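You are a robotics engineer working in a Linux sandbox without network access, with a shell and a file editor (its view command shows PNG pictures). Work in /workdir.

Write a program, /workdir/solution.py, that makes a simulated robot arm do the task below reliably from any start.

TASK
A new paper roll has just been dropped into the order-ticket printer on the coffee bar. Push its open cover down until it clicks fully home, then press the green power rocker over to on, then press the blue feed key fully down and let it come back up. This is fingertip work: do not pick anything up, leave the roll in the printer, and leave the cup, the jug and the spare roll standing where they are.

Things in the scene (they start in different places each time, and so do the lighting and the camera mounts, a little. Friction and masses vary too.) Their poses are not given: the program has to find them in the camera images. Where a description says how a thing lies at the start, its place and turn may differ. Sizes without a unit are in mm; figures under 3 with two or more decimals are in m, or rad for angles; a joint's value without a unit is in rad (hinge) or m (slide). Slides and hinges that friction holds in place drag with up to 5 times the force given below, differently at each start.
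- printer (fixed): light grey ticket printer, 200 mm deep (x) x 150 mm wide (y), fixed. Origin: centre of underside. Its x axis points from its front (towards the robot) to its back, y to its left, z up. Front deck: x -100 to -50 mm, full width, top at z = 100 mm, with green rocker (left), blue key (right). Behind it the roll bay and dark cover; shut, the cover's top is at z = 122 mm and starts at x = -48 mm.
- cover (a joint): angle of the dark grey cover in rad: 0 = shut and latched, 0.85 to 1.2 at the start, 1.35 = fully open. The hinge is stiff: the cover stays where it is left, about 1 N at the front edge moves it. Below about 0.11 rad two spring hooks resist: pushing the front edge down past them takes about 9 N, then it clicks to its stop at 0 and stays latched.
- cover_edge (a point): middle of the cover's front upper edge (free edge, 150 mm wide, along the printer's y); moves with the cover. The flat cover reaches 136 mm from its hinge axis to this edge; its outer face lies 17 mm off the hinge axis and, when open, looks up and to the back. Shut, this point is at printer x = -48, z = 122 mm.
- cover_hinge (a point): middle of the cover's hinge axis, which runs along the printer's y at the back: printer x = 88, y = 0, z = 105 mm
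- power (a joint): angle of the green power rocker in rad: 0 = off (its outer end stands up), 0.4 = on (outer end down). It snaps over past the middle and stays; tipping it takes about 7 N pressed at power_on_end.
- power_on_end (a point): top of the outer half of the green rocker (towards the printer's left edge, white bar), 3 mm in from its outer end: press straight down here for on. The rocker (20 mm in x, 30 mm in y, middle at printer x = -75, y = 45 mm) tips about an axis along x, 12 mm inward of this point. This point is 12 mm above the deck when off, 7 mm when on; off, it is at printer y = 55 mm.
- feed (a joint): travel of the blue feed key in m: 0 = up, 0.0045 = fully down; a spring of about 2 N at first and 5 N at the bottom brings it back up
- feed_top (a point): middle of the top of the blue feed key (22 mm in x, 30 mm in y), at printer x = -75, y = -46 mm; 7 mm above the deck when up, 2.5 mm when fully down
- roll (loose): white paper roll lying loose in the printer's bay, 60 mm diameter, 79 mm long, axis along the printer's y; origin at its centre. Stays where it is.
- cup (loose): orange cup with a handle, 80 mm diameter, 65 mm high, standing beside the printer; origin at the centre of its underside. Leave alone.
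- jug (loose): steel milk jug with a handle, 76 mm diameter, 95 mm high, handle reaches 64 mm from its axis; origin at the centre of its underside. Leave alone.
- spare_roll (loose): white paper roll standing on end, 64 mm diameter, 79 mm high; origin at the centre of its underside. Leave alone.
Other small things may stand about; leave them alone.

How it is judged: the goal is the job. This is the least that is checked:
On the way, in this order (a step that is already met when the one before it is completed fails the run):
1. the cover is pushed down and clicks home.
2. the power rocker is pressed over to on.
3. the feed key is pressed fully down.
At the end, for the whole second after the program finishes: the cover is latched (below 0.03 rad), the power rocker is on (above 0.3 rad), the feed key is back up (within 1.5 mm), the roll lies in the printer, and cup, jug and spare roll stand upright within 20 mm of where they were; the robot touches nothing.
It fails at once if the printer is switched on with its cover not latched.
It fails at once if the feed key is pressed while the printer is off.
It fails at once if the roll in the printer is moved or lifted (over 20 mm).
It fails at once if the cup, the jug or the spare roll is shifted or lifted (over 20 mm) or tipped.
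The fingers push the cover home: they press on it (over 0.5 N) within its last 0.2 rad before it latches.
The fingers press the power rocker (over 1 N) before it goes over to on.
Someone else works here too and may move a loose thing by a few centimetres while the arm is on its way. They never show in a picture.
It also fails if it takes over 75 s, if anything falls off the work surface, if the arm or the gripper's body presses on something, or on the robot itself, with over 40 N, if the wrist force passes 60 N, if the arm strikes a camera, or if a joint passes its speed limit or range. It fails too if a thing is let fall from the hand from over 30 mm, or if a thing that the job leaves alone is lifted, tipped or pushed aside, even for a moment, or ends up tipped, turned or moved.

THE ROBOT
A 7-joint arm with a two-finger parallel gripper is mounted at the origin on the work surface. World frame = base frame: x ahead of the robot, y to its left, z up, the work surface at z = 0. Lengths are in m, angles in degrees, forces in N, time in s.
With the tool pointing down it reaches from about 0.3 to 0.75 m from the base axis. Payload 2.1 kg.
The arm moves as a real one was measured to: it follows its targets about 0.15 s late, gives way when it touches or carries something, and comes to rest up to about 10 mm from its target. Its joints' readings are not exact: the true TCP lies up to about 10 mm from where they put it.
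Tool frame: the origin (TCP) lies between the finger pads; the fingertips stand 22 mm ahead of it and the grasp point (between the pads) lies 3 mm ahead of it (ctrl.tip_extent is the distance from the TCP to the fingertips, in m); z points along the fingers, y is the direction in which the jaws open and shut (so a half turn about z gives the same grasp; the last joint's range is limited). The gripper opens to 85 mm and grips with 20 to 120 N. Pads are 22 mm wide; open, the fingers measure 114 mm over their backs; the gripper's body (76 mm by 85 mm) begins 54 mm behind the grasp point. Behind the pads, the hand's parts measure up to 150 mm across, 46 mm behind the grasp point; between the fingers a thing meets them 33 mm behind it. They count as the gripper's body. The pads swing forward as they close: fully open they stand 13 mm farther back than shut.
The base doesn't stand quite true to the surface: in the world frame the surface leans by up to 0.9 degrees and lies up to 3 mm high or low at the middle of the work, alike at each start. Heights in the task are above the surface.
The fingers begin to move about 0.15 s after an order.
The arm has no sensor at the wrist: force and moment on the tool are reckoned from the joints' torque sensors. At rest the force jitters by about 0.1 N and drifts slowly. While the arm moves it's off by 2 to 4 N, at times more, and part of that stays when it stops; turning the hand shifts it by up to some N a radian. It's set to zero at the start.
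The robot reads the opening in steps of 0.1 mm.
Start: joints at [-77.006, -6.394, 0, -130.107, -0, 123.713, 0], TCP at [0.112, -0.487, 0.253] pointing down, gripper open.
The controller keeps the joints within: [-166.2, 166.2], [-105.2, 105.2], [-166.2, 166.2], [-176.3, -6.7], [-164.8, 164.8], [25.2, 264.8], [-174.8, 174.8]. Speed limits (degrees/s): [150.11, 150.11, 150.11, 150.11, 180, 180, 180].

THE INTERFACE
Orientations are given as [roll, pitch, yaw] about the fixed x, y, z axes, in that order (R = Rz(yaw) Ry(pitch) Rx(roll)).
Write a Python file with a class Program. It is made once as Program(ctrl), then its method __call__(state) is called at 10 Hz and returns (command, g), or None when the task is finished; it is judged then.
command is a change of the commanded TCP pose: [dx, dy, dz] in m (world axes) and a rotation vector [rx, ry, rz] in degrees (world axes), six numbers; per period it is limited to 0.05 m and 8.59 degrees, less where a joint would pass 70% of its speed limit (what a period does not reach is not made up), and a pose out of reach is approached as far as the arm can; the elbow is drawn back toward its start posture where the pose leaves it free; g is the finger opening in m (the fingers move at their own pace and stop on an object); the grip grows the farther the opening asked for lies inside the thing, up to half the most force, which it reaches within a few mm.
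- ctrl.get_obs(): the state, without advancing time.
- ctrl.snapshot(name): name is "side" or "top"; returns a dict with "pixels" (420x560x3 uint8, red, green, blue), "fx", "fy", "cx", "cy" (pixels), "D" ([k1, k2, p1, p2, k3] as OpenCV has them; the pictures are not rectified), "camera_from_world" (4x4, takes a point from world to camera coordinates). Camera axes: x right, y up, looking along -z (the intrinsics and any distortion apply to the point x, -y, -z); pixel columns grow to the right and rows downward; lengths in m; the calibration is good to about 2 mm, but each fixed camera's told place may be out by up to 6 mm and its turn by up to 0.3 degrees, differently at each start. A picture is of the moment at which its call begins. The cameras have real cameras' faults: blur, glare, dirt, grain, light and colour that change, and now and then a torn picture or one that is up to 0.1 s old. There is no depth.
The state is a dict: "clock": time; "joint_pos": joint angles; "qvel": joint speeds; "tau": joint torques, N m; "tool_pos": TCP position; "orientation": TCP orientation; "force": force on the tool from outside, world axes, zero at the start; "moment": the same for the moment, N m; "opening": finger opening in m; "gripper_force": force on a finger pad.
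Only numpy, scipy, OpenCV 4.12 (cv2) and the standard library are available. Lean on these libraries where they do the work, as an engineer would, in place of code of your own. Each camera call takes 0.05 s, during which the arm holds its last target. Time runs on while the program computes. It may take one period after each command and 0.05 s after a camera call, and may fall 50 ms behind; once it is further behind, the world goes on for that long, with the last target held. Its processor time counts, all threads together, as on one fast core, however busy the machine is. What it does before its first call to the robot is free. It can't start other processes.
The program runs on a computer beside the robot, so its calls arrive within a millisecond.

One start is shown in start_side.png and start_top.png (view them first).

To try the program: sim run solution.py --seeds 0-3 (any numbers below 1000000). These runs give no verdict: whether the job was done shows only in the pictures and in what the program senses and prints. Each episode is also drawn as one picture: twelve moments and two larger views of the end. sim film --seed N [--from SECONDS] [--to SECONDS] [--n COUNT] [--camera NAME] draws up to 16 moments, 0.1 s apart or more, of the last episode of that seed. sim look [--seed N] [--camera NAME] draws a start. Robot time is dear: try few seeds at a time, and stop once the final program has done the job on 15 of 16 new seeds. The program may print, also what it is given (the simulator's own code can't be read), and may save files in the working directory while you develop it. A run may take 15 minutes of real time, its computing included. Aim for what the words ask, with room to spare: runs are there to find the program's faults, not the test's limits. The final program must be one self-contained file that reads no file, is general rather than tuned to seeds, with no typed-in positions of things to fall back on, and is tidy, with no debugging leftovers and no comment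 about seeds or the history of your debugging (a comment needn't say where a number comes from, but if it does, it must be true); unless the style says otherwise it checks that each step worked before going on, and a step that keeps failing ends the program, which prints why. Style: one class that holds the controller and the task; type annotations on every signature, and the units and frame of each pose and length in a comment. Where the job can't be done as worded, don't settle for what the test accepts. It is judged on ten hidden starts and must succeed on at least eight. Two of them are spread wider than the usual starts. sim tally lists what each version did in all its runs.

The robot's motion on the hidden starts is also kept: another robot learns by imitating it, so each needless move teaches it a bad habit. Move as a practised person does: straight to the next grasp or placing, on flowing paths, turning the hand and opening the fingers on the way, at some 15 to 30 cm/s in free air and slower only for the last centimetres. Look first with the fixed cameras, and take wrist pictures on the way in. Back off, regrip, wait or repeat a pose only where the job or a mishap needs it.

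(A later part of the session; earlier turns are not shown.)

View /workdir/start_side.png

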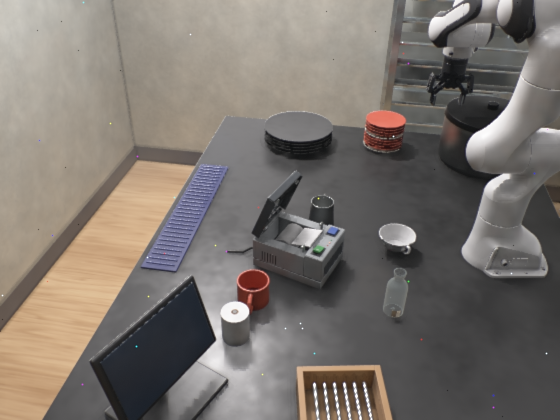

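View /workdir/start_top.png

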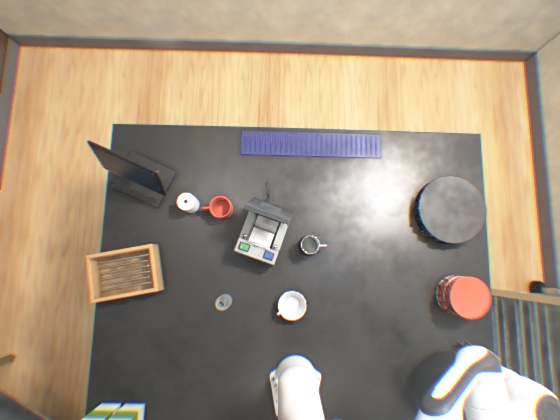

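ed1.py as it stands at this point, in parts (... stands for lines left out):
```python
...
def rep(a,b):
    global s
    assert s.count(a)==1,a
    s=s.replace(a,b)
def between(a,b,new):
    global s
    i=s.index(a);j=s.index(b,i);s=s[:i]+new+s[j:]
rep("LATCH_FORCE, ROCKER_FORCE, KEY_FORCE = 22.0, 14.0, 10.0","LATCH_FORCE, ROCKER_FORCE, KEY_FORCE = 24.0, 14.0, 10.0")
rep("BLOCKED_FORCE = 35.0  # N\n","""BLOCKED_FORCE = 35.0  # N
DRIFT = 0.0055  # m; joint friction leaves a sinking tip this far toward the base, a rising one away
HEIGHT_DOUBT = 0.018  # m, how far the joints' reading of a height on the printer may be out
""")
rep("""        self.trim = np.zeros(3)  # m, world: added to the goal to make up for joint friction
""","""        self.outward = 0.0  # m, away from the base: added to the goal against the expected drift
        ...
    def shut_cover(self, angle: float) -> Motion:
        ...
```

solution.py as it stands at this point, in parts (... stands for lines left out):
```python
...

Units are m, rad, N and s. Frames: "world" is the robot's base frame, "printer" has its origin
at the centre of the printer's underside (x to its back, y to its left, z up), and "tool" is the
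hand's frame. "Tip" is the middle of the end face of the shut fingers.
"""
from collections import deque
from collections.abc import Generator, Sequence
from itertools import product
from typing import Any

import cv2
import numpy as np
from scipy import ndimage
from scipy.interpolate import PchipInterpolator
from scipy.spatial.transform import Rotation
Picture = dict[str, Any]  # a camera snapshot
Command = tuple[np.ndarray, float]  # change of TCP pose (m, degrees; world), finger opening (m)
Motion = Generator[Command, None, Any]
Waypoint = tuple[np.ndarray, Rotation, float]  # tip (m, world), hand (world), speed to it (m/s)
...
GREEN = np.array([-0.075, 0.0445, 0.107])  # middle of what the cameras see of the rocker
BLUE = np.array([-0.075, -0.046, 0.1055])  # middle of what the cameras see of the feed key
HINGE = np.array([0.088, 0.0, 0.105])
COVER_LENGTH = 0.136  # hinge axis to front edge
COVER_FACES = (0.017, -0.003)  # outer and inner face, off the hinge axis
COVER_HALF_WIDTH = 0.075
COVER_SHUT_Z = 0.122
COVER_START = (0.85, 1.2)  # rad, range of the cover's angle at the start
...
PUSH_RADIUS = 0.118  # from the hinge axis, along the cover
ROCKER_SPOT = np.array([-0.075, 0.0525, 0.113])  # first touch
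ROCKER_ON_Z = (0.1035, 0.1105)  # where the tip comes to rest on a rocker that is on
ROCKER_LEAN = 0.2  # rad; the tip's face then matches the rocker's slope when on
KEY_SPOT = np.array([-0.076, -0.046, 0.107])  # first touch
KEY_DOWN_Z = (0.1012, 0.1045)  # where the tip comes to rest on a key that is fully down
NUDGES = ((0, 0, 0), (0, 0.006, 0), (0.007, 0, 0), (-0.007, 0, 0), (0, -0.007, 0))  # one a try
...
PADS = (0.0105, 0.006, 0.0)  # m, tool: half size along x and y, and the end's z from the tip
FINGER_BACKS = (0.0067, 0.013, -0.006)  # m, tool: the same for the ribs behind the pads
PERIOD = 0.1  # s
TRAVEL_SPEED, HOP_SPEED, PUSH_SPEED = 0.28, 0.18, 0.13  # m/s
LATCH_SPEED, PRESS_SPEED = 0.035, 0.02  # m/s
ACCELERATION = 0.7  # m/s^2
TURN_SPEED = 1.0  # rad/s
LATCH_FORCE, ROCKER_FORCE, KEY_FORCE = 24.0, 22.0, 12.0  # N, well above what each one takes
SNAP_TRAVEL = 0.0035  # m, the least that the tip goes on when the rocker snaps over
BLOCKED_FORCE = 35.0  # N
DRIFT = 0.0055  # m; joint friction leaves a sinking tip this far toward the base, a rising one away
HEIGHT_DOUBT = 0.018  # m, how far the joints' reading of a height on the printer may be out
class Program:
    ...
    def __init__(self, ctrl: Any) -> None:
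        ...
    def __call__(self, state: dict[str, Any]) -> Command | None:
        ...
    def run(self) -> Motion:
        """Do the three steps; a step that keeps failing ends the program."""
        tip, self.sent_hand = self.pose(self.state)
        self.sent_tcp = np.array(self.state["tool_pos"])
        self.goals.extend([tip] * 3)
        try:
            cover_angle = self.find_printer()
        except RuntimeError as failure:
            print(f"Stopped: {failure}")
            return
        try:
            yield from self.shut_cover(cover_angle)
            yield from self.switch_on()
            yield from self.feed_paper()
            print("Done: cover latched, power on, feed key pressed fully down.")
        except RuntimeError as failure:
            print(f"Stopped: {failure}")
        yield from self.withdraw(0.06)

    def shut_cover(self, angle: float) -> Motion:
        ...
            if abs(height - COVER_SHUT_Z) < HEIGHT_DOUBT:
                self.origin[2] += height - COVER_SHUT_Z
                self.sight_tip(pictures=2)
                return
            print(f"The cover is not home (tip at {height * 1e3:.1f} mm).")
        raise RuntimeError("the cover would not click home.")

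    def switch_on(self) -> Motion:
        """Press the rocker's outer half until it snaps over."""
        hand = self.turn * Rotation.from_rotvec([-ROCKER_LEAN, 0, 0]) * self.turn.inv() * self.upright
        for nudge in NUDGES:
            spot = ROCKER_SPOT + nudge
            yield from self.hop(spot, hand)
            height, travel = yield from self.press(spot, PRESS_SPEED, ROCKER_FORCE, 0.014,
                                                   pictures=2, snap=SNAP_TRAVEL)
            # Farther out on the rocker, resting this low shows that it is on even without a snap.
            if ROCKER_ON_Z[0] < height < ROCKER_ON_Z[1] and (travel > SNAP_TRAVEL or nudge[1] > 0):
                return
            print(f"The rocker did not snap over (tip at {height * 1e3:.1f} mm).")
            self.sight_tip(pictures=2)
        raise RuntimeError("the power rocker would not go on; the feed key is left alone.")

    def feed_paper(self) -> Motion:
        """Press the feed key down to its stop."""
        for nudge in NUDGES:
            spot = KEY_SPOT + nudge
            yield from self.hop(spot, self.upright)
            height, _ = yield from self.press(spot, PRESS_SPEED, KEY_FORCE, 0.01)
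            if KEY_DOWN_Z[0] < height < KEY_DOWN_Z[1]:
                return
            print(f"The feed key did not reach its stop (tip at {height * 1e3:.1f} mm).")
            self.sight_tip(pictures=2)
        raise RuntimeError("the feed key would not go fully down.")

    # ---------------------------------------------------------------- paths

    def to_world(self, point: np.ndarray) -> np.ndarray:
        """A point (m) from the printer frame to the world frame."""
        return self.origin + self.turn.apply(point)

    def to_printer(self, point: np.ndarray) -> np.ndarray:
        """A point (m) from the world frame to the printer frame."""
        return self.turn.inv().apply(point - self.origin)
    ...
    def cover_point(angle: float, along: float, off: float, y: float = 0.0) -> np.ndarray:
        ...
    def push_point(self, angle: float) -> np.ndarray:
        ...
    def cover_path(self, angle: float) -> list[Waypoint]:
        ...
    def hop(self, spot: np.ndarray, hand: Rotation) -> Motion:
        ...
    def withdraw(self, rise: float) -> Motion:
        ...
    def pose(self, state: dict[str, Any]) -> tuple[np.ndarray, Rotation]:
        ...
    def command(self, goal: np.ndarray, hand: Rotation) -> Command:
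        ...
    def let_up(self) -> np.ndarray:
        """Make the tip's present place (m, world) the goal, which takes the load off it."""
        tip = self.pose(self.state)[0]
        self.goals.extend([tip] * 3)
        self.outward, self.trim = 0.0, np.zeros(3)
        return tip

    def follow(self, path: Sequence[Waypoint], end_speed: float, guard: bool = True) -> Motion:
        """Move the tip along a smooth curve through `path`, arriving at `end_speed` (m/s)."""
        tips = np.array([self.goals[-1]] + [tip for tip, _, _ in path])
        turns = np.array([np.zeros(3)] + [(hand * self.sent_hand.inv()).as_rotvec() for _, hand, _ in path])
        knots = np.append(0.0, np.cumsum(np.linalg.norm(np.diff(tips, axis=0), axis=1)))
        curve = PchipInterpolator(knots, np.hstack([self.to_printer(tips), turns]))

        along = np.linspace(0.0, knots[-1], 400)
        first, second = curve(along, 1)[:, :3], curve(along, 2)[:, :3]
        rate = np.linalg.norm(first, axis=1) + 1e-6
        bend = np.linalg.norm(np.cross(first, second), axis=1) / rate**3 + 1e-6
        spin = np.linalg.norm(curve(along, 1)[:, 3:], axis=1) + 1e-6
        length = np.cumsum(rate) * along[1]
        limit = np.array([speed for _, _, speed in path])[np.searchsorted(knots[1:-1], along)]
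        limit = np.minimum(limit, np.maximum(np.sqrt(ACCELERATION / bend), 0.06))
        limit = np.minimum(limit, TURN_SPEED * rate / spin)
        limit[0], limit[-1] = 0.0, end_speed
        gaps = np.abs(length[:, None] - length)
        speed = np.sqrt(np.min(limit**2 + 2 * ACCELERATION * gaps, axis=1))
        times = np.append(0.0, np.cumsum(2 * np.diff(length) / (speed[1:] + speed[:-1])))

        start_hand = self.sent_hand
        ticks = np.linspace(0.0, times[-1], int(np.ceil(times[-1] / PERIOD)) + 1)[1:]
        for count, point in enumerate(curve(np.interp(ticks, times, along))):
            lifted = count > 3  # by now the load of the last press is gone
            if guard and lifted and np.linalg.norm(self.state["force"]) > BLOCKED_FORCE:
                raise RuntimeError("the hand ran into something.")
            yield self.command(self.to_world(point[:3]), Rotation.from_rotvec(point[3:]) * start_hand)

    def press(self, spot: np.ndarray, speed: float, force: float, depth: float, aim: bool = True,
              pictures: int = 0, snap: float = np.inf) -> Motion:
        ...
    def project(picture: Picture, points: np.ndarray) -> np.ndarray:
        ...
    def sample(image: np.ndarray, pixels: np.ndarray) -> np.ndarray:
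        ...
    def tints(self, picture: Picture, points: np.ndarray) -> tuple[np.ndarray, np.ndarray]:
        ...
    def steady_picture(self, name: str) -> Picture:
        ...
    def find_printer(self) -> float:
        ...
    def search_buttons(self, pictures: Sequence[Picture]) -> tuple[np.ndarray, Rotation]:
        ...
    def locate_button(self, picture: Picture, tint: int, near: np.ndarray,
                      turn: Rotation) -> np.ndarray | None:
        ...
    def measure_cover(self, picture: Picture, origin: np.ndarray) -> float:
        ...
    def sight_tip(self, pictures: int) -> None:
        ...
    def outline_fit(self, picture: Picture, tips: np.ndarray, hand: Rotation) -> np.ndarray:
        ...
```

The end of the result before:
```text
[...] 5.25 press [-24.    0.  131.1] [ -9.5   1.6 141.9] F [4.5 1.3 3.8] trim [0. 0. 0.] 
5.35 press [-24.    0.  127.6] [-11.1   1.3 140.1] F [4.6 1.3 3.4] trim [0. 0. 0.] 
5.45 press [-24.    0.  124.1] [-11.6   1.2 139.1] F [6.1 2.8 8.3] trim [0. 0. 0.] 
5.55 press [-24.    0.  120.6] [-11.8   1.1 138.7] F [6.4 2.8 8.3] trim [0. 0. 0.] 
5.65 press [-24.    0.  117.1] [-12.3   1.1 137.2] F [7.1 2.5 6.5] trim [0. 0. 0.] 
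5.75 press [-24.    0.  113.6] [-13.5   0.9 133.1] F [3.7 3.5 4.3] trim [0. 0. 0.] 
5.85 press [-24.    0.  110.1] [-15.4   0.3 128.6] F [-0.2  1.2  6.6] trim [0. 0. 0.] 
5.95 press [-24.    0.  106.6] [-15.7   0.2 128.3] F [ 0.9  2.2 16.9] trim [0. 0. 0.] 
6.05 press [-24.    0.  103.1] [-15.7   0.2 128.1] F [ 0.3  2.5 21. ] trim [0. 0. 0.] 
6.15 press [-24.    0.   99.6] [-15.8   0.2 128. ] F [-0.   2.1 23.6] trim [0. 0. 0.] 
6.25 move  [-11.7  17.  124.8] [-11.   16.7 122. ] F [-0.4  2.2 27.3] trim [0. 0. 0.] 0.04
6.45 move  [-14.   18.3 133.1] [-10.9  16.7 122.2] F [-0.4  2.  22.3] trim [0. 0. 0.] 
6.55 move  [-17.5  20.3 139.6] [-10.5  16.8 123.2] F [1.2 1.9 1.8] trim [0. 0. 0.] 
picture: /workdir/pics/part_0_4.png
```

```bash
cd /workdir; cat > ed4.py <<'E'
exec(open('ed1.py').read().split('rep("LATCH_FORCE')[0])
between("NUDGES = ","\n","NUDGES = ((0.009, 0, 0), (-0.009, 0, 0), (0, -0.009, 0), (0, 0.009, 0))  # tried after a miss")
between("    def switch_on","    # ------",'''    def switch_on(self) -> Motion:
        """Press the rocker's outer half until it snaps over."""
        lean = Rotation.from_rotvec(self.turn.apply([-ROCKER_LEAN, 0, 0]))
        spot, nudges, before = ROCKER_SPOT, cycle(NUDGES), -np.inf
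        for _ in range(7):
            yield from self.hop(spot, lean * self.upright)
            height, travel = yield from self.press(spot, PRESS_SPEED, ROCKER_FORCE, 0.014,
                                                   pictures=2, snap=SNAP_TRAVEL)
            # If no snap was felt, the slope tells: only a rocker that is on is lower farther out.
            low = ROCKER_ON_Z[0] < height < ROCKER_ON_Z[1]
            if low and (travel > SNAP_TRAVEL or height < before - 0.0007):
                return
            print(f"The rocker did not snap over (tip at {height * 1e3:.1f} mm).")
            self.sight_tip(pictures=2)
            on_rocker = ROCKER_ON_Z[0] < height < ROCKER_SPOT[2] + 0.003
            spot = spot + [0, 0.007, 0] if on_rocker else ROCKER_SPOT + next(nudges)
            before = height if low else -np.inf
        raise RuntimeError("the power rocker would not go on; the feed key is left alone.")

    def feed_paper(self) -> Motion:
        """Press the feed key down to its stop."""
        for spot in (KEY_SPOT, *(KEY_SPOT + NUDGES)):
            yield from self.hop(spot, self.upright)
            height, _ = yield from self.press(spot, PRESS_SPEED, KEY_FORCE, 0.01)
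            if KEY_DOWN_Z[0] < height < KEY_DOWN_Z[1]:
                return
            print(f"The feed key did not reach its stop (tip at {height * 1e3:.1f} mm).")
            self.sight_tip(pictures=2)
        raise RuntimeError("the feed key would not go fully down.")

''')
rep("import product","import cycle, product")
# the slope test compares readings taken at known places
rep("""            low = ROCKER_ON_Z[0] < height < ROCKER_ON_Z[1]
            if low and (travel > SNAP_TRAVEL or height < before - 0.0007):
""","""            tip = self.pose(self.state)[0]
            _, farther, higher = self.turn.inv().apply(tip - before)
            low = ROCKER_ON_Z[0] < height < ROCKER_ON_Z[1]
            if low and (travel > SNAP_TRAVEL or (farther > 0.004 and higher < -0.0006)):
""")
rep("""        spot, nudges, before = ROCKER_SPOT, cycle(NUDGES), -np.inf
""","""        spot, nudges = ROCKER_SPOT, cycle(NUDGES)
        before = None  # m, world: where the tip rested low on the rocker in the last try
""")
rep("""            _, farther, higher = self.turn.inv().apply(tip - before)
""","""            _, farther, higher = (0, 0, 0) if before is None else self.turn.inv().apply(tip - before)
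""")
rep("before = height if low else -np.inf","before = tip if low else None")
open('solution.py','w').write(s)
E
python ed4.py
mk(){ cat solution.py devtail.py > $1; cat >> $1 <<E
_Q=Program
class Program(_Q):
    def find_printer(s):
        a=super().find_printer()
        s.side_origin=None
        d=s.turn.apply($2); s.origin+=d; s.first_origin+=d
        return a
E
}
mk fa.py "[0,-.02,0]"; mk fb.py "[-.017,0,0]"
sim run fa.py --seeds 5 | grep -v -e drawn -e shift; sim run fb.py --seeds 5 | grep -v -e drawn -e shift
```

View /workdir/pics/part_0_4.png

```text
seed 5: ran (18.8 s)
  peaks (forces smoothed over 0.04 s; joint_speed as a share of its limit): {'wrist_N': 29.0, 'joint_speed': 0.28}
  printed:
    printer [0.574 0.021 0.   ] -24.2 cover 1.05
    t 5.9 press h 127.5 travel 11.7 F [ 0.3 -2.3 26.8] xyerr [8.8 1.4]
    t 8.9 press h 108.7 travel 0.6 F [-3.5  0.9 22. ] xyerr [-0.8 -1.1]
    The rocker did not snap over (tip at 108.7 mm).
    t 11.7 press h 110.2 travel 0.8 F [-1.7  0.6 24.6] xyerr [-0.5 -1.2]
    The rocker did not snap over (tip at 110.2 mm).
    t 13.8 press h 108.5 travel 4.3 F [-2.2 -1.3 12.9] xyerr [0.4 0.5]
    t 16.6 press h 102.4 travel 2.3 F [-0.6 -2.4 14.2] xyerr [ 0.9 -1. ]
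    Done: cover latched, power on, feed key pressed fully down.
1 run
seed 5: ran (18.7 s)
  peaks (forces smoothed over 0.04 s; joint_speed as a share of its limit): {'wrist_N': 29.42, 'joint_speed': 0.28}
  printed:
    printer [0.574 0.021 0.   ] -24.2 cover 1.05
    t 5.9 press h 127.3 travel 13.0 F [-0.6 -2.  26.8] xyerr [7.6 0.3]
    t 9.3 press h 100.9 travel 0.8 F [-2.5  1.7 23.3] xyerr [-0.7 -0.9]
    The rocker did not snap over (tip at 100.9 mm).
    t 11.6 press h 107.8 travel 6.2 F [-1.   0.1 10.4] xyerr [0.8 0.4]
    t 14.3 press h 100.3 travel 0.3 F [-1.2 -1.5 15.2] xyerr [ 0.4 -0.1]
    The feed key did not reach its stop (tip at 100.3 mm).
    t 16.4 press h 102.7 travel 0.3 F [-2.7 -2.1 13.9] xyerr [-0.5 -2. ]
    Done: cover latched, power on, feed key pressed fully down.
1 run
```

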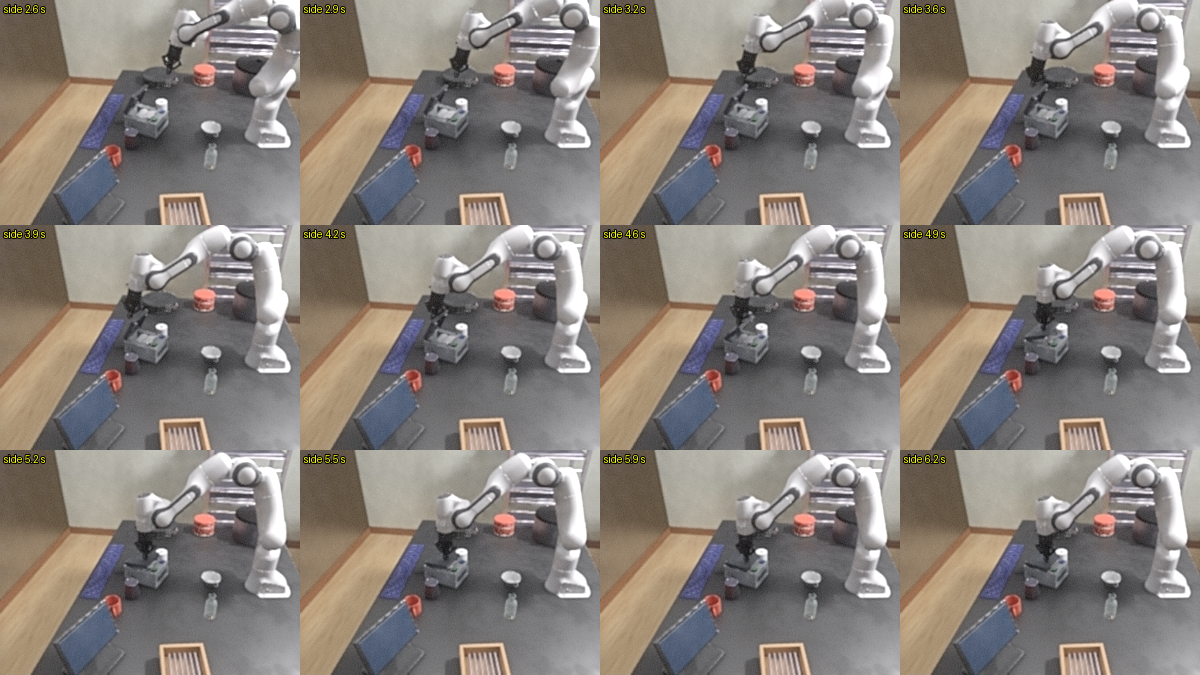

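```bash
cd /workdir; cat > ed5.py <<'E'
exec(open('ed1.py').read().split('rep("LATCH_FORCE')[0])
rep("""            print("Done: cover latched, power on, feed key pressed fully down.")
""","")
rep("""                self.sight_tip(pictures=2)
                return
""","""                self.sight_tip(pictures=2)
                print(f"Cover latched (click of {travel * 1e3:.1f} mm).")
                return
""")
rep("""higher < -0.0006)):
""","""higher < -0.0006)):
                print(f"Power on (snap of {travel * 1e3:.1f} mm, tip at {height * 1e3:.1f} mm).")
""")
rep("""< KEY_DOWN_Z[1]:
""","""< KEY_DOWN_Z[1]:
                print(f"Feed key fully down (tip at {height * 1e3:.1f} mm).")
""")
rep("""        \"\"\"Move the tip along a smooth curve through `path`, arriving at `end_speed` (m/s).\"\"\"
""","""        \"\"\"Move the tip along a smooth curve through `path`, arriving at `end_speed` (m/s).

        With `guard` a large force on the hand fails the step.
        \"\"\"
""")
rep("        along = np.linspace(0.0, knots[-1], 400)\n","        # The fastest timing that keeps to the limits on speed, acceleration and turning.\n        along = np.linspace(0.0, knots[-1], 400)  # m\n")
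rep("(ribs", "(ribs") if False else None
open('solution.py','w').write(s)
E
python ed5.py; sed -n 1,290p solution.py; awk 'length>110' solution.py
```

```text
"""Shut a ticket printer's cover, switch it on and press its feed key, with shut fingers.

The two fixed cameras find the printer by its green and blue buttons. Pushing the cover home
gives the printer's height as the joints read it, and the side camera then shows where the
fingertip really is, which takes the cameras' and the joints' errors out of the button presses.

Units are m, rad, N and s. Frames: "world" is the robot's base frame, "printer" has its origin
at the centre of the printer's underside (x to its back, y to its left, z up), and "tool" is the
hand's frame. "Tip" is the middle of the end face of the shut fingers.
"""
from collections import deque
from collections.abc import Generator, Sequence
from itertools import cycle, product
from typing import Any

import cv2
import numpy as np
from scipy import ndimage
from scipy.interpolate import PchipInterpolator
from scipy.spatial.transform import Rotation

Picture = dict[str, Any]  # a camera snapshot
Command = tuple[np.ndarray, float]  # change of TCP pose (m, degrees; world), finger opening (m)
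Motion = Generator[Command, None, Any]
Waypoint = tuple[np.ndarray, Rotation, float]  # tip (m, world), hand (world), speed to it (m/s)

# The printer (m, printer frame).
GREEN = np.array([-0.075, 0.0445, 0.107])  # middle of what the cameras see of the rocker
BLUE = np.array([-0.075, -0.046, 0.1055])  # middle of what the cameras see of the feed key
HINGE = np.array([0.088, 0.0, 0.105])
COVER_LENGTH = 0.136  # hinge axis to front edge
COVER_FACES = (0.017, -0.003)  # outer and inner face, off the hinge axis
COVER_HALF_WIDTH = 0.075
COVER_SHUT_Z = 0.122
COVER_START = (0.85, 1.2)  # rad, range of the cover's angle at the start

# Where the tip goes (m, printer frame).
PUSH_RADIUS = 0.118  # from the hinge axis, along the cover
ROCKER_SPOT = np.array([-0.075, 0.0525, 0.113])  # first touch
ROCKER_ON_Z = (0.1035, 0.1105)  # where the tip comes to rest on a rocker that is on
ROCKER_LEAN = 0.2  # rad; the tip's face then matches the rocker's slope when on
KEY_SPOT = np.array([-0.076, -0.046, 0.107])  # first touch
KEY_DOWN_Z = (0.1012, 0.1045)  # where the tip comes to rest on a key that is fully down
NUDGES = ((0.009, 0, 0), (-0.009, 0, 0), (0, -0.009, 0), (0, 0.009, 0))  # tried after a miss

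# The hand and its motion.
PADS = (0.0105, 0.006, 0.0)  # m, tool: half size along x and y, and the end's z from the tip
FINGER_BACKS = (0.0067, 0.013, -0.006)  # m, tool: the same for the ribs behind the pads
PERIOD = 0.1  # s
TRAVEL_SPEED, HOP_SPEED, PUSH_SPEED = 0.28, 0.18, 0.13  # m/s
LATCH_SPEED, PRESS_SPEED = 0.035, 0.02  # m/s
ACCELERATION = 0.7  # m/s^2
TURN_SPEED = 1.0  # rad/s
LATCH_FORCE, ROCKER_FORCE, KEY_FORCE = 24.0, 22.0, 12.0  # N, well above what each one takes
SNAP_TRAVEL = 0.0035  # m, the least that the tip goes on when the rocker snaps over
BLOCKED_FORCE = 35.0  # N
DRIFT = 0.0055  # m; joint friction leaves a sinking tip this far toward the base, a rising one away
HEIGHT_DOUBT = 0.018  # m, how far the joints' reading of a height on the printer may be out


class Program:
    """Holds the controller and runs the task, one command a call."""

    def __init__(self, ctrl: Any) -> None:
        self.ctrl = ctrl
        self.state: dict[str, Any] = {}
        self.tip_offset = np.array([0.0, 0.0, ctrl.tip_extent])  # m, tool frame
        self.sent_tcp = np.zeros(3)  # m, world: the commanded TCP position
        self.sent_hand = Rotation.identity()  # world: the commanded orientation
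        self.goals: deque[np.ndarray] = deque(maxlen=3)  # m, world: the last goals of the tip
        self.outward = 0.0  # m, away from the base: added to the goal against the expected drift
        self.trim = np.zeros(3)  # m, world: added to the goal against the error that is left
        self.origin = np.zeros(3)  # m, world as the joints read it: the printer's origin
        self.turn = Rotation.identity()  # printer axes to world axes
        self.side_origin: np.ndarray | None = None  # m, world as the side camera sees it
        self.first_origin = np.zeros(3)  # m, world: the origin from both cameras together
        self.upright = Rotation.identity()  # world: hand pointing down, jaws along printer x
        self.sightings: list[tuple[Picture, np.ndarray, Rotation]] = []  # with tip and hand
        self.task = self.run()

    def __call__(self, state: dict[str, Any]) -> Command | None:
        self.state = state
        return next(self.task, None)

    # ---------------------------------------------------------------- the task

    def run(self) -> Motion:
        """Do the three steps; a step that keeps failing ends the program."""
        tip, self.sent_hand = self.pose(self.state)
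        self.sent_tcp = np.array(self.state["tool_pos"])
        self.goals.extend([tip] * 3)
        try:
            cover_angle = self.find_printer()
        except RuntimeError as failure:
            print(f"Stopped: {failure}")
            return
        try:
            yield from self.shut_cover(cover_angle)
            yield from self.switch_on()
            yield from self.feed_paper()
        except RuntimeError as failure:
            print(f"Stopped: {failure}")
        yield from self.withdraw(0.06)

    def shut_cover(self, angle: float) -> Motion:
        """Reach over the cover (open by `angle`), swing it down and push it past its hooks."""
        spot, depth = self.push_point(0.0), HEIGHT_DOUBT + 0.001
        for attempt in range(2):
            if attempt:
                yield from self.withdraw(0.15)
            yield from self.follow(self.cover_path(COVER_START[1] if attempt else angle), LATCH_SPEED)
            height, travel = yield from self.press(spot, LATCH_SPEED, LATCH_FORCE, depth, aim=False)
            if travel < 0.005:  # no click was felt, so make sure with a firmer push
                height, _ = yield from self.press(spot, PRESS_SPEED, LATCH_FORCE + 8, depth, aim=False)
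            if abs(height - COVER_SHUT_Z) < HEIGHT_DOUBT:
                self.origin[2] += height - COVER_SHUT_Z
                self.sight_tip(pictures=2)
                print(f"Cover latched (click of {travel * 1e3:.1f} mm).")
                return
            print(f"The cover is not home (tip at {height * 1e3:.1f} mm).")
        raise RuntimeError("the cover would not click home.")

    def switch_on(self) -> Motion:
        """Press the rocker's outer half until it snaps over."""
        lean = Rotation.from_rotvec(self.turn.apply([-ROCKER_LEAN, 0, 0]))
        spot, nudges = ROCKER_SPOT, cycle(NUDGES)
        before = None  # m, world: where the tip rested low on the rocker in the last try
        for _ in range(7):
            yield from self.hop(spot, lean * self.upright)
            height, travel = yield from self.press(spot, PRESS_SPEED, ROCKER_FORCE, 0.014,
                                                   pictures=2, snap=SNAP_TRAVEL)
            # If no snap was felt, the slope tells: only a rocker that is on is lower farther out.
            tip = self.pose(self.state)[0]
            _, farther, higher = (0, 0, 0) if before is None else self.turn.inv().apply(tip - before)
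            low = ROCKER_ON_Z[0] < height < ROCKER_ON_Z[1]
            if low and (travel > SNAP_TRAVEL or (farther > 0.004 and higher < -0.0006)):
                print(f"Power on (snap of {travel * 1e3:.1f} mm, tip at {height * 1e3:.1f} mm).")
                return
            print(f"The rocker did not snap over (tip at {height * 1e3:.1f} mm).")
            self.sight_tip(pictures=2)
            on_rocker = ROCKER_ON_Z[0] < height < ROCKER_SPOT[2] + 0.003
            spot = spot + [0, 0.007, 0] if on_rocker else ROCKER_SPOT + next(nudges)
            before = tip if low else None
        raise RuntimeError("the power rocker would not go on; the feed key is left alone.")

    def feed_paper(self) -> Motion:
        """Press the feed key down to its stop."""
        for spot in (KEY_SPOT, *(KEY_SPOT + NUDGES)):
            yield from self.hop(spot, self.upright)
            height, _ = yield from self.press(spot, PRESS_SPEED, KEY_FORCE, 0.01)
            if KEY_DOWN_Z[0] < height < KEY_DOWN_Z[1]:
                print(f"Feed key fully down (tip at {height * 1e3:.1f} mm).")
                return
            print(f"The feed key did not reach its stop (tip at {height * 1e3:.1f} mm).")
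            self.sight_tip(pictures=2)
        raise RuntimeError("the feed key would not go fully down.")

    # ---------------------------------------------------------------- paths

    def to_world(self, point: np.ndarray) -> np.ndarray:
        """A point (m) from the printer frame to the world frame."""
        return self.origin + self.turn.apply(point)

    def to_printer(self, point: np.ndarray) -> np.ndarray:
        """A point (m) from the world frame to the printer frame."""
        return self.turn.inv().apply(point - self.origin)

    @staticmethod
    def cover_point(angle: float, along: float, off: float, y: float = 0.0) -> np.ndarray:
        """The point (m, printer) `along` the cover and `off` its hinge axis (m), at `angle`."""
        return HINGE + Rotation.from_euler("y", angle).apply([-along, y, off])

    def push_point(self, angle: float) -> np.ndarray:
        """The tip (m, printer) when its front edge rests on the cover at `angle`."""
        return self.cover_point(angle, PUSH_RADIUS, COVER_FACES[0]) + [PADS[1], 0, 0]

    def cover_path(self, angle: float) -> list[Waypoint]:
        """Over the cover's edge, down behind it and round its hinge to just above the hooks."""
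        behind = self.to_world(self.push_point(angle + 0.32))
        outward = np.append(behind[:2], 0.0)
        reach = np.linalg.norm(outward)
        # Near the end of its reach the arm points the fingers outward rather than stretch straight.
        lean = np.cross(outward / reach, [0, 0, 1]) * np.interp(reach, (0.68, 0.8), (0.0, 0.28))
        way = behind - self.goals[-1]
        over = behind - way * min(0.5, 0.06 / np.linalg.norm(way))
        over[2] = self.to_world(self.cover_point(angle, COVER_LENGTH, COVER_FACES[0]))[2] + 0.038
        hand = Rotation.from_rotvec(lean) * self.upright
        path = [(over, hand, TRAVEL_SPEED), (behind, hand, HOP_SPEED)]
        for share in np.linspace(1, 0, 6):
            hand = Rotation.from_rotvec(lean * share) * self.upright
            tip = self.push_point(0.2 + share * (angle - 0.2))
            path.append((self.to_world(tip), hand, PUSH_SPEED))
        return path

    def hop(self, spot: np.ndarray, hand: Rotation) -> Motion:
        """Lift off and arch over to just above `spot` (m, printer), arriving on the way down."""
        start = self.to_printer(self.let_up())
        above = spot + [0, 0, 0.008]
        rise, fall = start + 0.12 * (above - start), start + 0.92 * (above - start)
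        rise[2] = fall[2] = max(start[2] + 0.018, spot[2] + 0.024)
        yield from self.follow([(self.to_world(rise), self.sent_hand, HOP_SPEED),
                                (self.to_world(fall), hand, HOP_SPEED),
                                (self.to_world(above), hand, HOP_SPEED)], PRESS_SPEED)

    def withdraw(self, rise: float) -> Motion:
        """Lift the fingers off whatever they touch, by `rise` (m)."""
        clear = self.let_up() + [0, 0, rise]
        yield from self.follow([(clear, self.sent_hand, HOP_SPEED)], 0.0, guard=False)
        for _ in range(2):
            yield self.command(clear, self.sent_hand)

    # ---------------------------------------------------------------- the controller

    def pose(self, state: dict[str, Any]) -> tuple[np.ndarray, Rotation]:
        """The tip's position (m) and the hand's orientation in the world, as the joints read."""
        hand = Rotation.from_euler("xyz", state["orientation"], degrees=True)
        return state["tool_pos"] + hand.apply(self.tip_offset), hand

    def command(self, goal: np.ndarray, hand: Rotation) -> Command:
        """Send the tip to `goal` (m, world), with the hand turned to `hand` and the fingers shut."""
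        sinking = np.clip((self.goals[-1][2] - goal[2]) / 0.002, -1.0, 1.0)
        self.outward += 0.5 * (sinking * DRIFT - self.outward)
        away = np.append(goal[:2], 0.0) / np.linalg.norm(goal[:2])
        tcp = goal + self.outward * away + self.trim - hand.apply(self.tip_offset)
        change = np.append(tcp - self.sent_tcp, (hand * self.sent_hand.inv()).as_rotvec(degrees=True))
        self.sent_tcp, self.sent_hand = tcp, hand
        self.goals.append(goal)
        return change, 0.0

    def let_up(self) -> np.ndarray:
        """Make the tip's present place (m, world) the goal, which takes the load off it."""
        tip = self.pose(self.state)[0]
        self.goals.extend([tip] * 3)
        self.outward, self.trim = 0.0, np.zeros(3)
        return tip

    def follow(self, path: Sequence[Waypoint], end_speed: float, guard: bool = True) -> Motion:
        """Move the tip along a smooth curve through `path`, arriving at `end_speed` (m/s).

        With `guard` a large force on the hand fails the step.
        """
        tips = np.array([self.goals[-1]] + [tip for tip, _, _ in path])
        turns = np.array([np.zeros(3)] + [(hand * self.sent_hand.inv()).as_rotvec() for _, hand, _ in path])
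        knots = np.append(0.0, np.cumsum(np.linalg.norm(np.diff(tips, axis=0), axis=1)))
        curve = PchipInterpolator(knots, np.hstack([self.to_printer(tips), turns]))

        # The fastest timing that keeps to the limits on speed, acceleration and turning.
        along = np.linspace(0.0, knots[-1], 400)  # m
        first, second = curve(along, 1)[:, :3], curve(along, 2)[:, :3]
        rate = np.linalg.norm(first, axis=1) + 1e-6
        bend = np.linalg.norm(np.cross(first, second), axis=1) / rate**3 + 1e-6
        spin = np.linalg.norm(curve(along, 1)[:, 3:], axis=1) + 1e-6
        length = np.cumsum(rate) * along[1]
        limit = np.array([speed for _, _, speed in path])[np.searchsorted(knots[1:-1], along)]
        limit = np.minimum(limit, np.maximum(np.sqrt(ACCELERATION / bend), 0.06))
        limit = np.minimum(limit, TURN_SPEED * rate / spin)
        limit[0], limit[-1] = 0.0, end_speed
        gaps = np.abs(length[:, None] - length)
        speed = np.sqrt(np.min(limit**2 + 2 * ACCELERATION * gaps, axis=1))
        times = np.append(0.0, np.cumsum(2 * np.diff(length) / (speed[1:] + speed[:-1])))

        start_hand = self.sent_hand
        ticks = np.linspace(0.0, times[-1], int(np.ceil(times[-1] / PERIOD)) + 1)[1:]
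        for count, point in enumerate(curve(np.interp(ticks, times, along))):
            lifted = count > 3  # by now the load of the last press is gone
            if guard and lifted and np.linalg.norm(self.state["force"]) > BLOCKED_FORCE:
                raise RuntimeError("the hand ran into something.")
            yield self.command(self.to_world(point[:3]), Rotation.from_rotvec(point[3:]) * start_hand)

    def press(self, spot: np.ndarray, speed: float, force: float, depth: float, aim: bool = True,
              pictures: int = 0, snap: float = np.inf) -> Motion:
        """Go down on `spot` (m, printer) at `speed` (m/s) until the tip stands still under `force` (N).

        With `aim` the tip's sideways error is trimmed away until it touches, and it is sighted in
        `pictures` side pictures on the way. Once it has gone on by `snap` (m) after being held up,
        half the force will do. Gives up `depth` (m) below the spot.
        Returns the tip's last height (m, printer) and how far it went on after being held up (m).
        """
        rest = float(np.clip(self.state["force"][2], -2.0, 1.0))  # N, the reading with no load
        last, held_at = np.inf, None
        for count in range(50):
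            if 0 < count <= pictures:
                self.sight_tip(pictures=1)
            tip, target = self.pose(self.state)[0], self.to_world(spot)
            height = self.to_printer(tip)[2]
            load, sink, last = self.state["force"][2] - rest, last - height, height
            if held_at is None and load > 3.5 and sink < 0.5 * speed * PERIOD:
                held_at = height
            travel = 0.0 if held_at is None else held_at - height
            loaded = load > (force / 2 if travel > snap else force)
```

```bash
cd /workdir; sim run solution.py --seeds 1000-1007 | grep -v printed
```

```text
seed 1000: ran (13.96 s, 0.06 s of it while the program computed)
  peaks (forces smoothed over 0.04 s; joint_speed as a share of its limit): {'wrist_N': 29.04, 'joint_speed': 0.34}
    Cover latched (click of 11.6 mm).
    Power on (snap of 6.1 mm, tip at 106.7 mm).
    Feed key fully down (tip at 103.0 mm).
seed 1001: ran (13.2 s)
  peaks (forces smoothed over 0.04 s; joint_speed as a share of its limit): {'wrist_N': 29.04, 'joint_speed': 0.37}
    Cover latched (click of 10.0 mm).
    Power on (snap of 6.1 mm, tip at 106.4 mm).
    Feed key fully down (tip at 102.8 mm).
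seed 1002: ran (12.3 s)
  peaks (forces smoothed over 0.04 s; joint_speed as a share of its limit): {'wrist_N': 29.49, 'joint_speed': 0.34}
    Cover latched (click of 10.6 mm).
    Power on (snap of 5.7 mm, tip at 106.4 mm).
    Feed key fully down (tip at 102.6 mm).
seed 1003: ran (13.6 s)
  peaks (forces smoothed over 0.04 s; joint_speed as a share of its limit): {'wrist_N': 28.21, 'joint_speed': 0.37}
    Cover latched (click of 10.5 mm).
    Power on (snap of 6.1 mm, tip at 106.4 mm).
    Feed key fully down (tip at 103.1 mm).
seed 1004: ran (12.85 s, 0.05 s of it while the program computed)
  peaks (forces smoothed over 0.04 s; joint_speed as a share of its limit): {'wrist_N': 28.83, 'joint_speed': 0.37}
    Cover latched (click of 9.6 mm).
    Power on (snap of 5.8 mm, tip at 106.8 mm).
    Feed key fully down (tip at 103.0 mm).
seed 1005: ran (13.85 s, 0.05 s of it while the program computed)
  peaks (forces smoothed over 0.04 s; joint_speed as a share of its limit): {'wrist_N': 29.96, 'joint_speed': 0.37}
    Cover latched (click of 11.5 mm).
    Power on (snap of 6.0 mm, tip at 106.7 mm).
    Feed key fully down (tip at 103.2 mm).
seed 1006: ran (13.25 s, 0.05 s of it while the program computed)
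  peaks (forces smoothed over 0.04 s; joint_speed as a share of its limit): {'wrist_N': 30.95, 'joint_speed': 0.36}
    Cover latched (click of 11.4 mm).
    Power on (snap of 6.1 mm, tip at 106.3 mm).
    Feed key fully down (tip at 102.8 mm).
seed 1007: ran (13.3 s)
  peaks (forces smoothed over 0.04 s; joint_speed as a share of its limit): {'wrist_N': 27.23, 'joint_speed': 0.33}
    Cover latched (click of 11.2 mm).
    Power on (snap of 6.2 mm, tip at 106.8 mm).
    Feed key fully down (tip at 102.6 mm).
seed 1000 drawn, picture: /workdir/pics/film_40_1000.png
seed 1001 drawn, picture: /workdir/pics/film_40_1001.png
seed 1002 drawn, picture: /workdir/pics/film_40_1002.png
seed 1003 drawn, picture: /workdir/pics/film_40_1003.png
seed 1004 drawn, picture: /workdir/pics/film_40_1004.png
seed 1005 drawn, picture: /workdir/pics/film_40_1005.png
seed 1006 drawn, picture: /workdir/pics/film_40_1006.png
seed 1007 drawn, picture: /workdir/pics/film_40_1007.png
8 run
```

```bash
cd /workdir; sim run solution.py --seeds 1008-1015 | grep -v -e printed -e drawn; sim tally; python - <<'E'
import cv2,glob,numpy as np
fs=sorted(glob.glob('pics/film_*_10[01]?.png'),key=lambda f:f[-8:])
T=[cv2.resize(cv2.imread(f)[675+110:675+350,600+170:600+450],None,fx=1.7,fy=1.7,interpolation=cv2.INTER_CUBIC) for f in fs]
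cv2.imwrite('pics/ends.png',np.vstack([np.hstack(T[i*4:i*4+4]) for i in range(4)]))
E
```

View /workdir/pics/ends.png

View /workdir/pics/film_40_1005.png

```text
seed 1008: ran (13.15 s, 0.05 s of it while the program computed)
  peaks (forces smoothed over 0.04 s; joint_speed as a share of its limit): {'wrist_N': 31.39, 'joint_speed': 0.35}
    Cover latched (click of 11.0 mm).
    Power on (snap of 6.1 mm, tip at 106.5 mm).
    Feed key fully down (tip at 102.9 mm).
seed 1009: ran (13.2 s)
  peaks (forces smoothed over 0.04 s; joint_speed as a share of its limit): {'wrist_N': 27.98, 'joint_speed': 0.33}
    Cover latched (click of 11.3 mm).
    Power on (snap of 6.0 mm, tip at 106.5 mm).
    Feed key fully down (tip at 102.8 mm).
seed 1010: ran (13.8 s)
  peaks (forces smoothed over 0.04 s; joint_speed as a share of its limit): {'wrist_N': 29.38, 'joint_speed': 0.34}
    Cover latched (click of 11.0 mm).
    Power on (snap of 5.8 mm, tip at 106.2 mm).
    Feed key fully down (tip at 103.4 mm).
seed 1011: ran (13.05 s, 0.05 s of it while the program computed)
  peaks (forces smoothed over 0.04 s; joint_speed as a share of its limit): {'wrist_N': 27.73, 'joint_speed': 0.33}
    Cover latched (click of 11.7 mm).
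    Power on (snap of 6.1 mm, tip at 106.3 mm).
    Feed key fully down (tip at 102.5 mm).
seed 1012: ran (13.8 s)
  peaks (forces smoothed over 0.04 s; joint_speed as a share of its limit): {'wrist_N': 26.9, 'joint_speed': 0.36}
    Cover latched (click of 10.1 mm).
    Power on (snap of 6.1 mm, tip at 106.5 mm).
    Feed key fully down (tip at 103.1 mm).
seed 1013: ran (12.4 s)
  peaks (forces smoothed over 0.04 s; joint_speed as a share of its limit): {'wrist_N': 29.78, 'joint_speed': 0.36}
    Cover latched (click of 10.4 mm).
    Power on (snap of 6.0 mm, tip at 106.5 mm).
    Feed key fully down (tip at 102.7 mm).
seed 1014: ran (13.6 s)
  peaks (forces smoothed over 0.04 s; joint_speed as a share of its limit): {'wrist_N': 27.7, 'joint_speed': 0.37}
    Cover latched (click of 10.6 mm).
    Power on (snap of 6.1 mm, tip at 106.3 mm).
    Feed key fully down (tip at 103.2 mm).
seed 1015: ran (13.2 s)
  peaks (forces smoothed over 0.04 s; joint_speed as a share of its limit): {'wrist_N': 28.91, 'joint_speed': 0.29}
    Cover latched (click of 11.7 mm).
    Power on (snap of 6.1 mm, tip at 105.8 mm).
    Feed key fully down (tip at 102.6 mm).
8 run
version 1, grab.py: 16 runs, on seeds 0-15; peak wrist force 0 N, highest fall 0 mm, largest shift of a thing to be left alone 0 mm
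version 2, probe.py: 1 runs, on seeds 0; peak wrist force 18 N, highest fall 0 mm, largest shift of a thing to be left alone 0 mm
version 3, dev.py: 1 runs, on seeds 0; peak wrist force 27 N, highest fall 0 mm, largest shift of a thing to be left alone 0 mm
version 4, dev.py: 4 runs, on seeds 8-11; peak wrist force 33 N, highest fall 0 mm, largest shift of a thing to be left alone 0 mm
version 5, dev.py: 6 runs, on seeds 1-6; peak wrist force 32 N, highest fall 0 mm, largest shift of a thing to be left alone 0 mm
version 6, fa.py: 1 runs, on seeds 5; peak wrist force 29 N, highest fall 0 mm, largest shift of a thing to be left alone 0 mm
version 7, fb.py: 1 runs, on seeds 4; peak wrist force 29 N, highest fall 0 mm, largest shift of a thing to be left alone 0 mm
version 8, fa.py: 1 runs, on seeds 5; peak wrist force 29 N, highest fall 0 mm, largest shift of a thing to be left alone 0 mm
version 9, fb.py: 1 runs, on seeds 5; peak wrist force 29 N, highest fall 0 mm, largest shift of a thing to be left alone 0 mm
version 10, solution.py as it stands: 16 runs, on seeds 1000-1015; peak wrist force 31 N, highest fall 0 mm, largest shift of a thing to be left alone 0 mm
```

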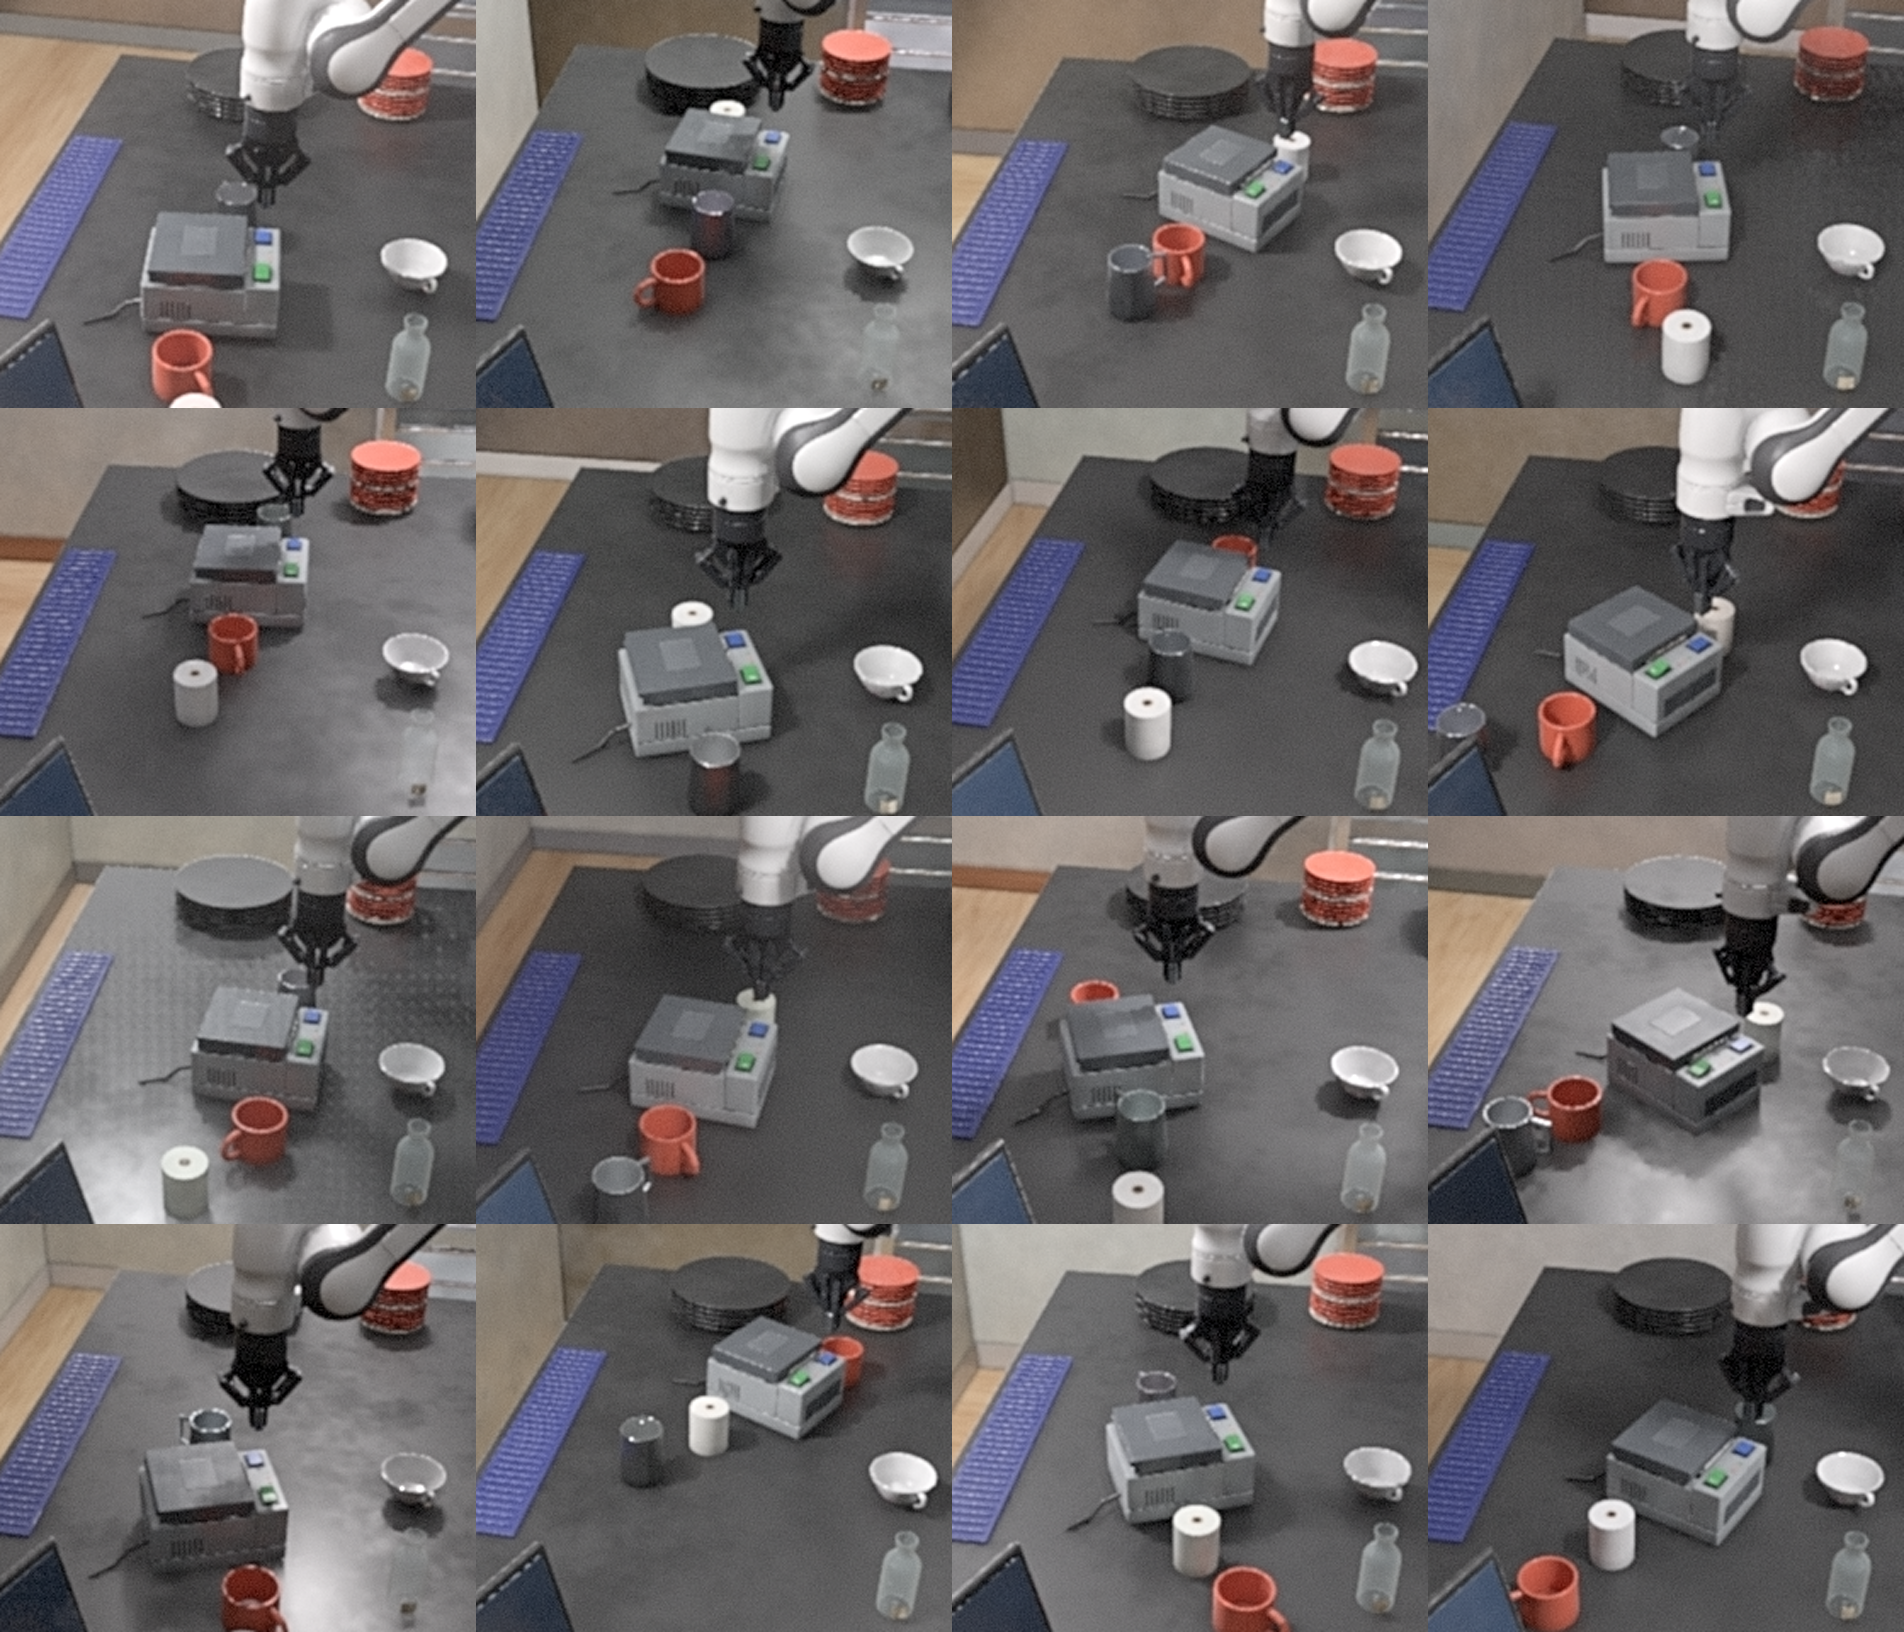

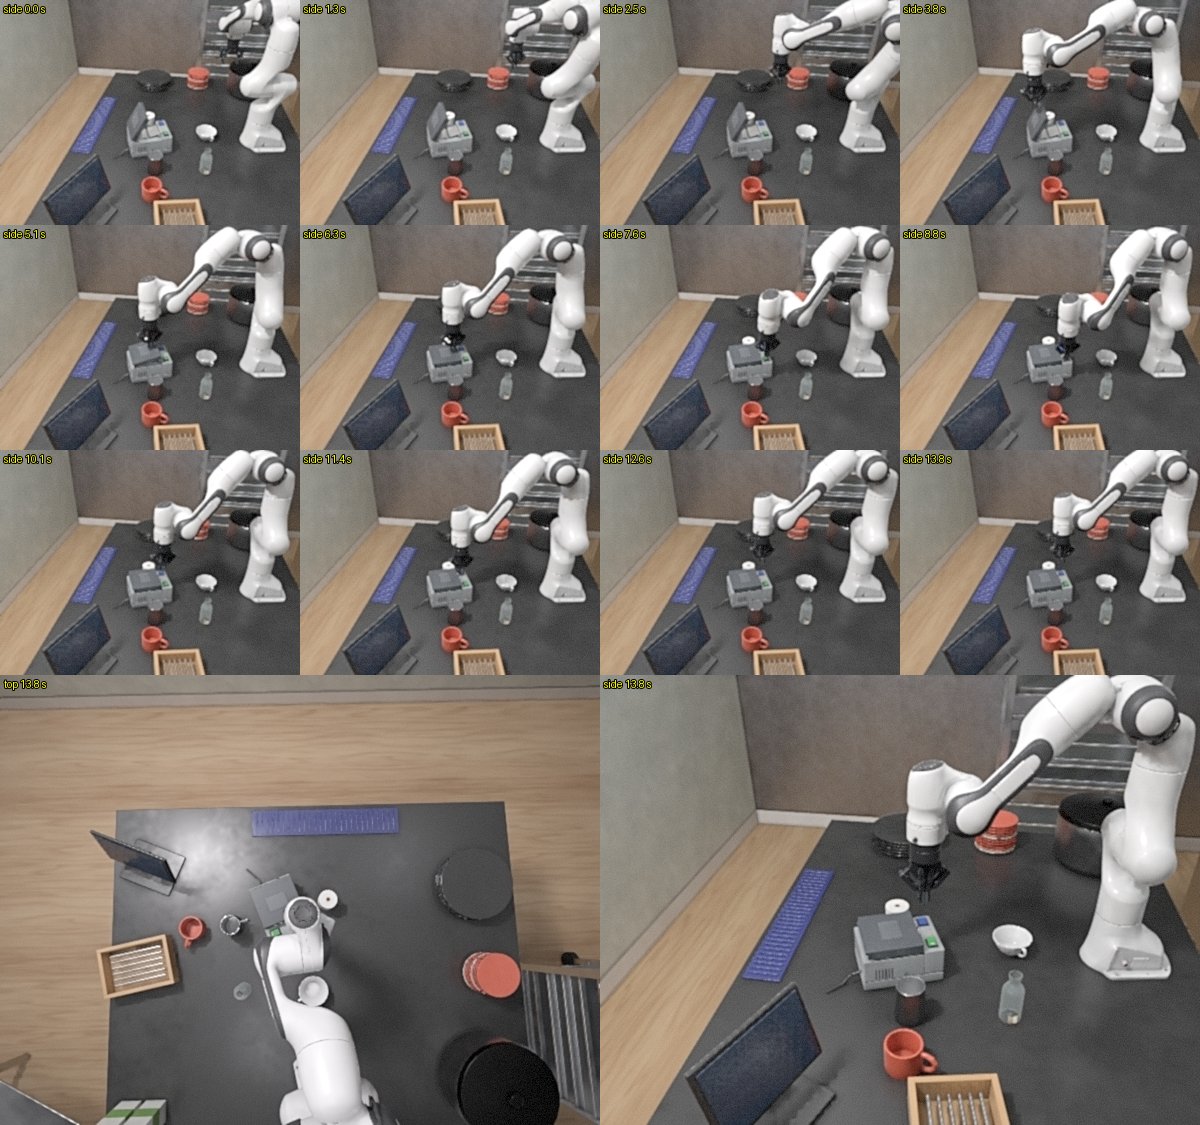

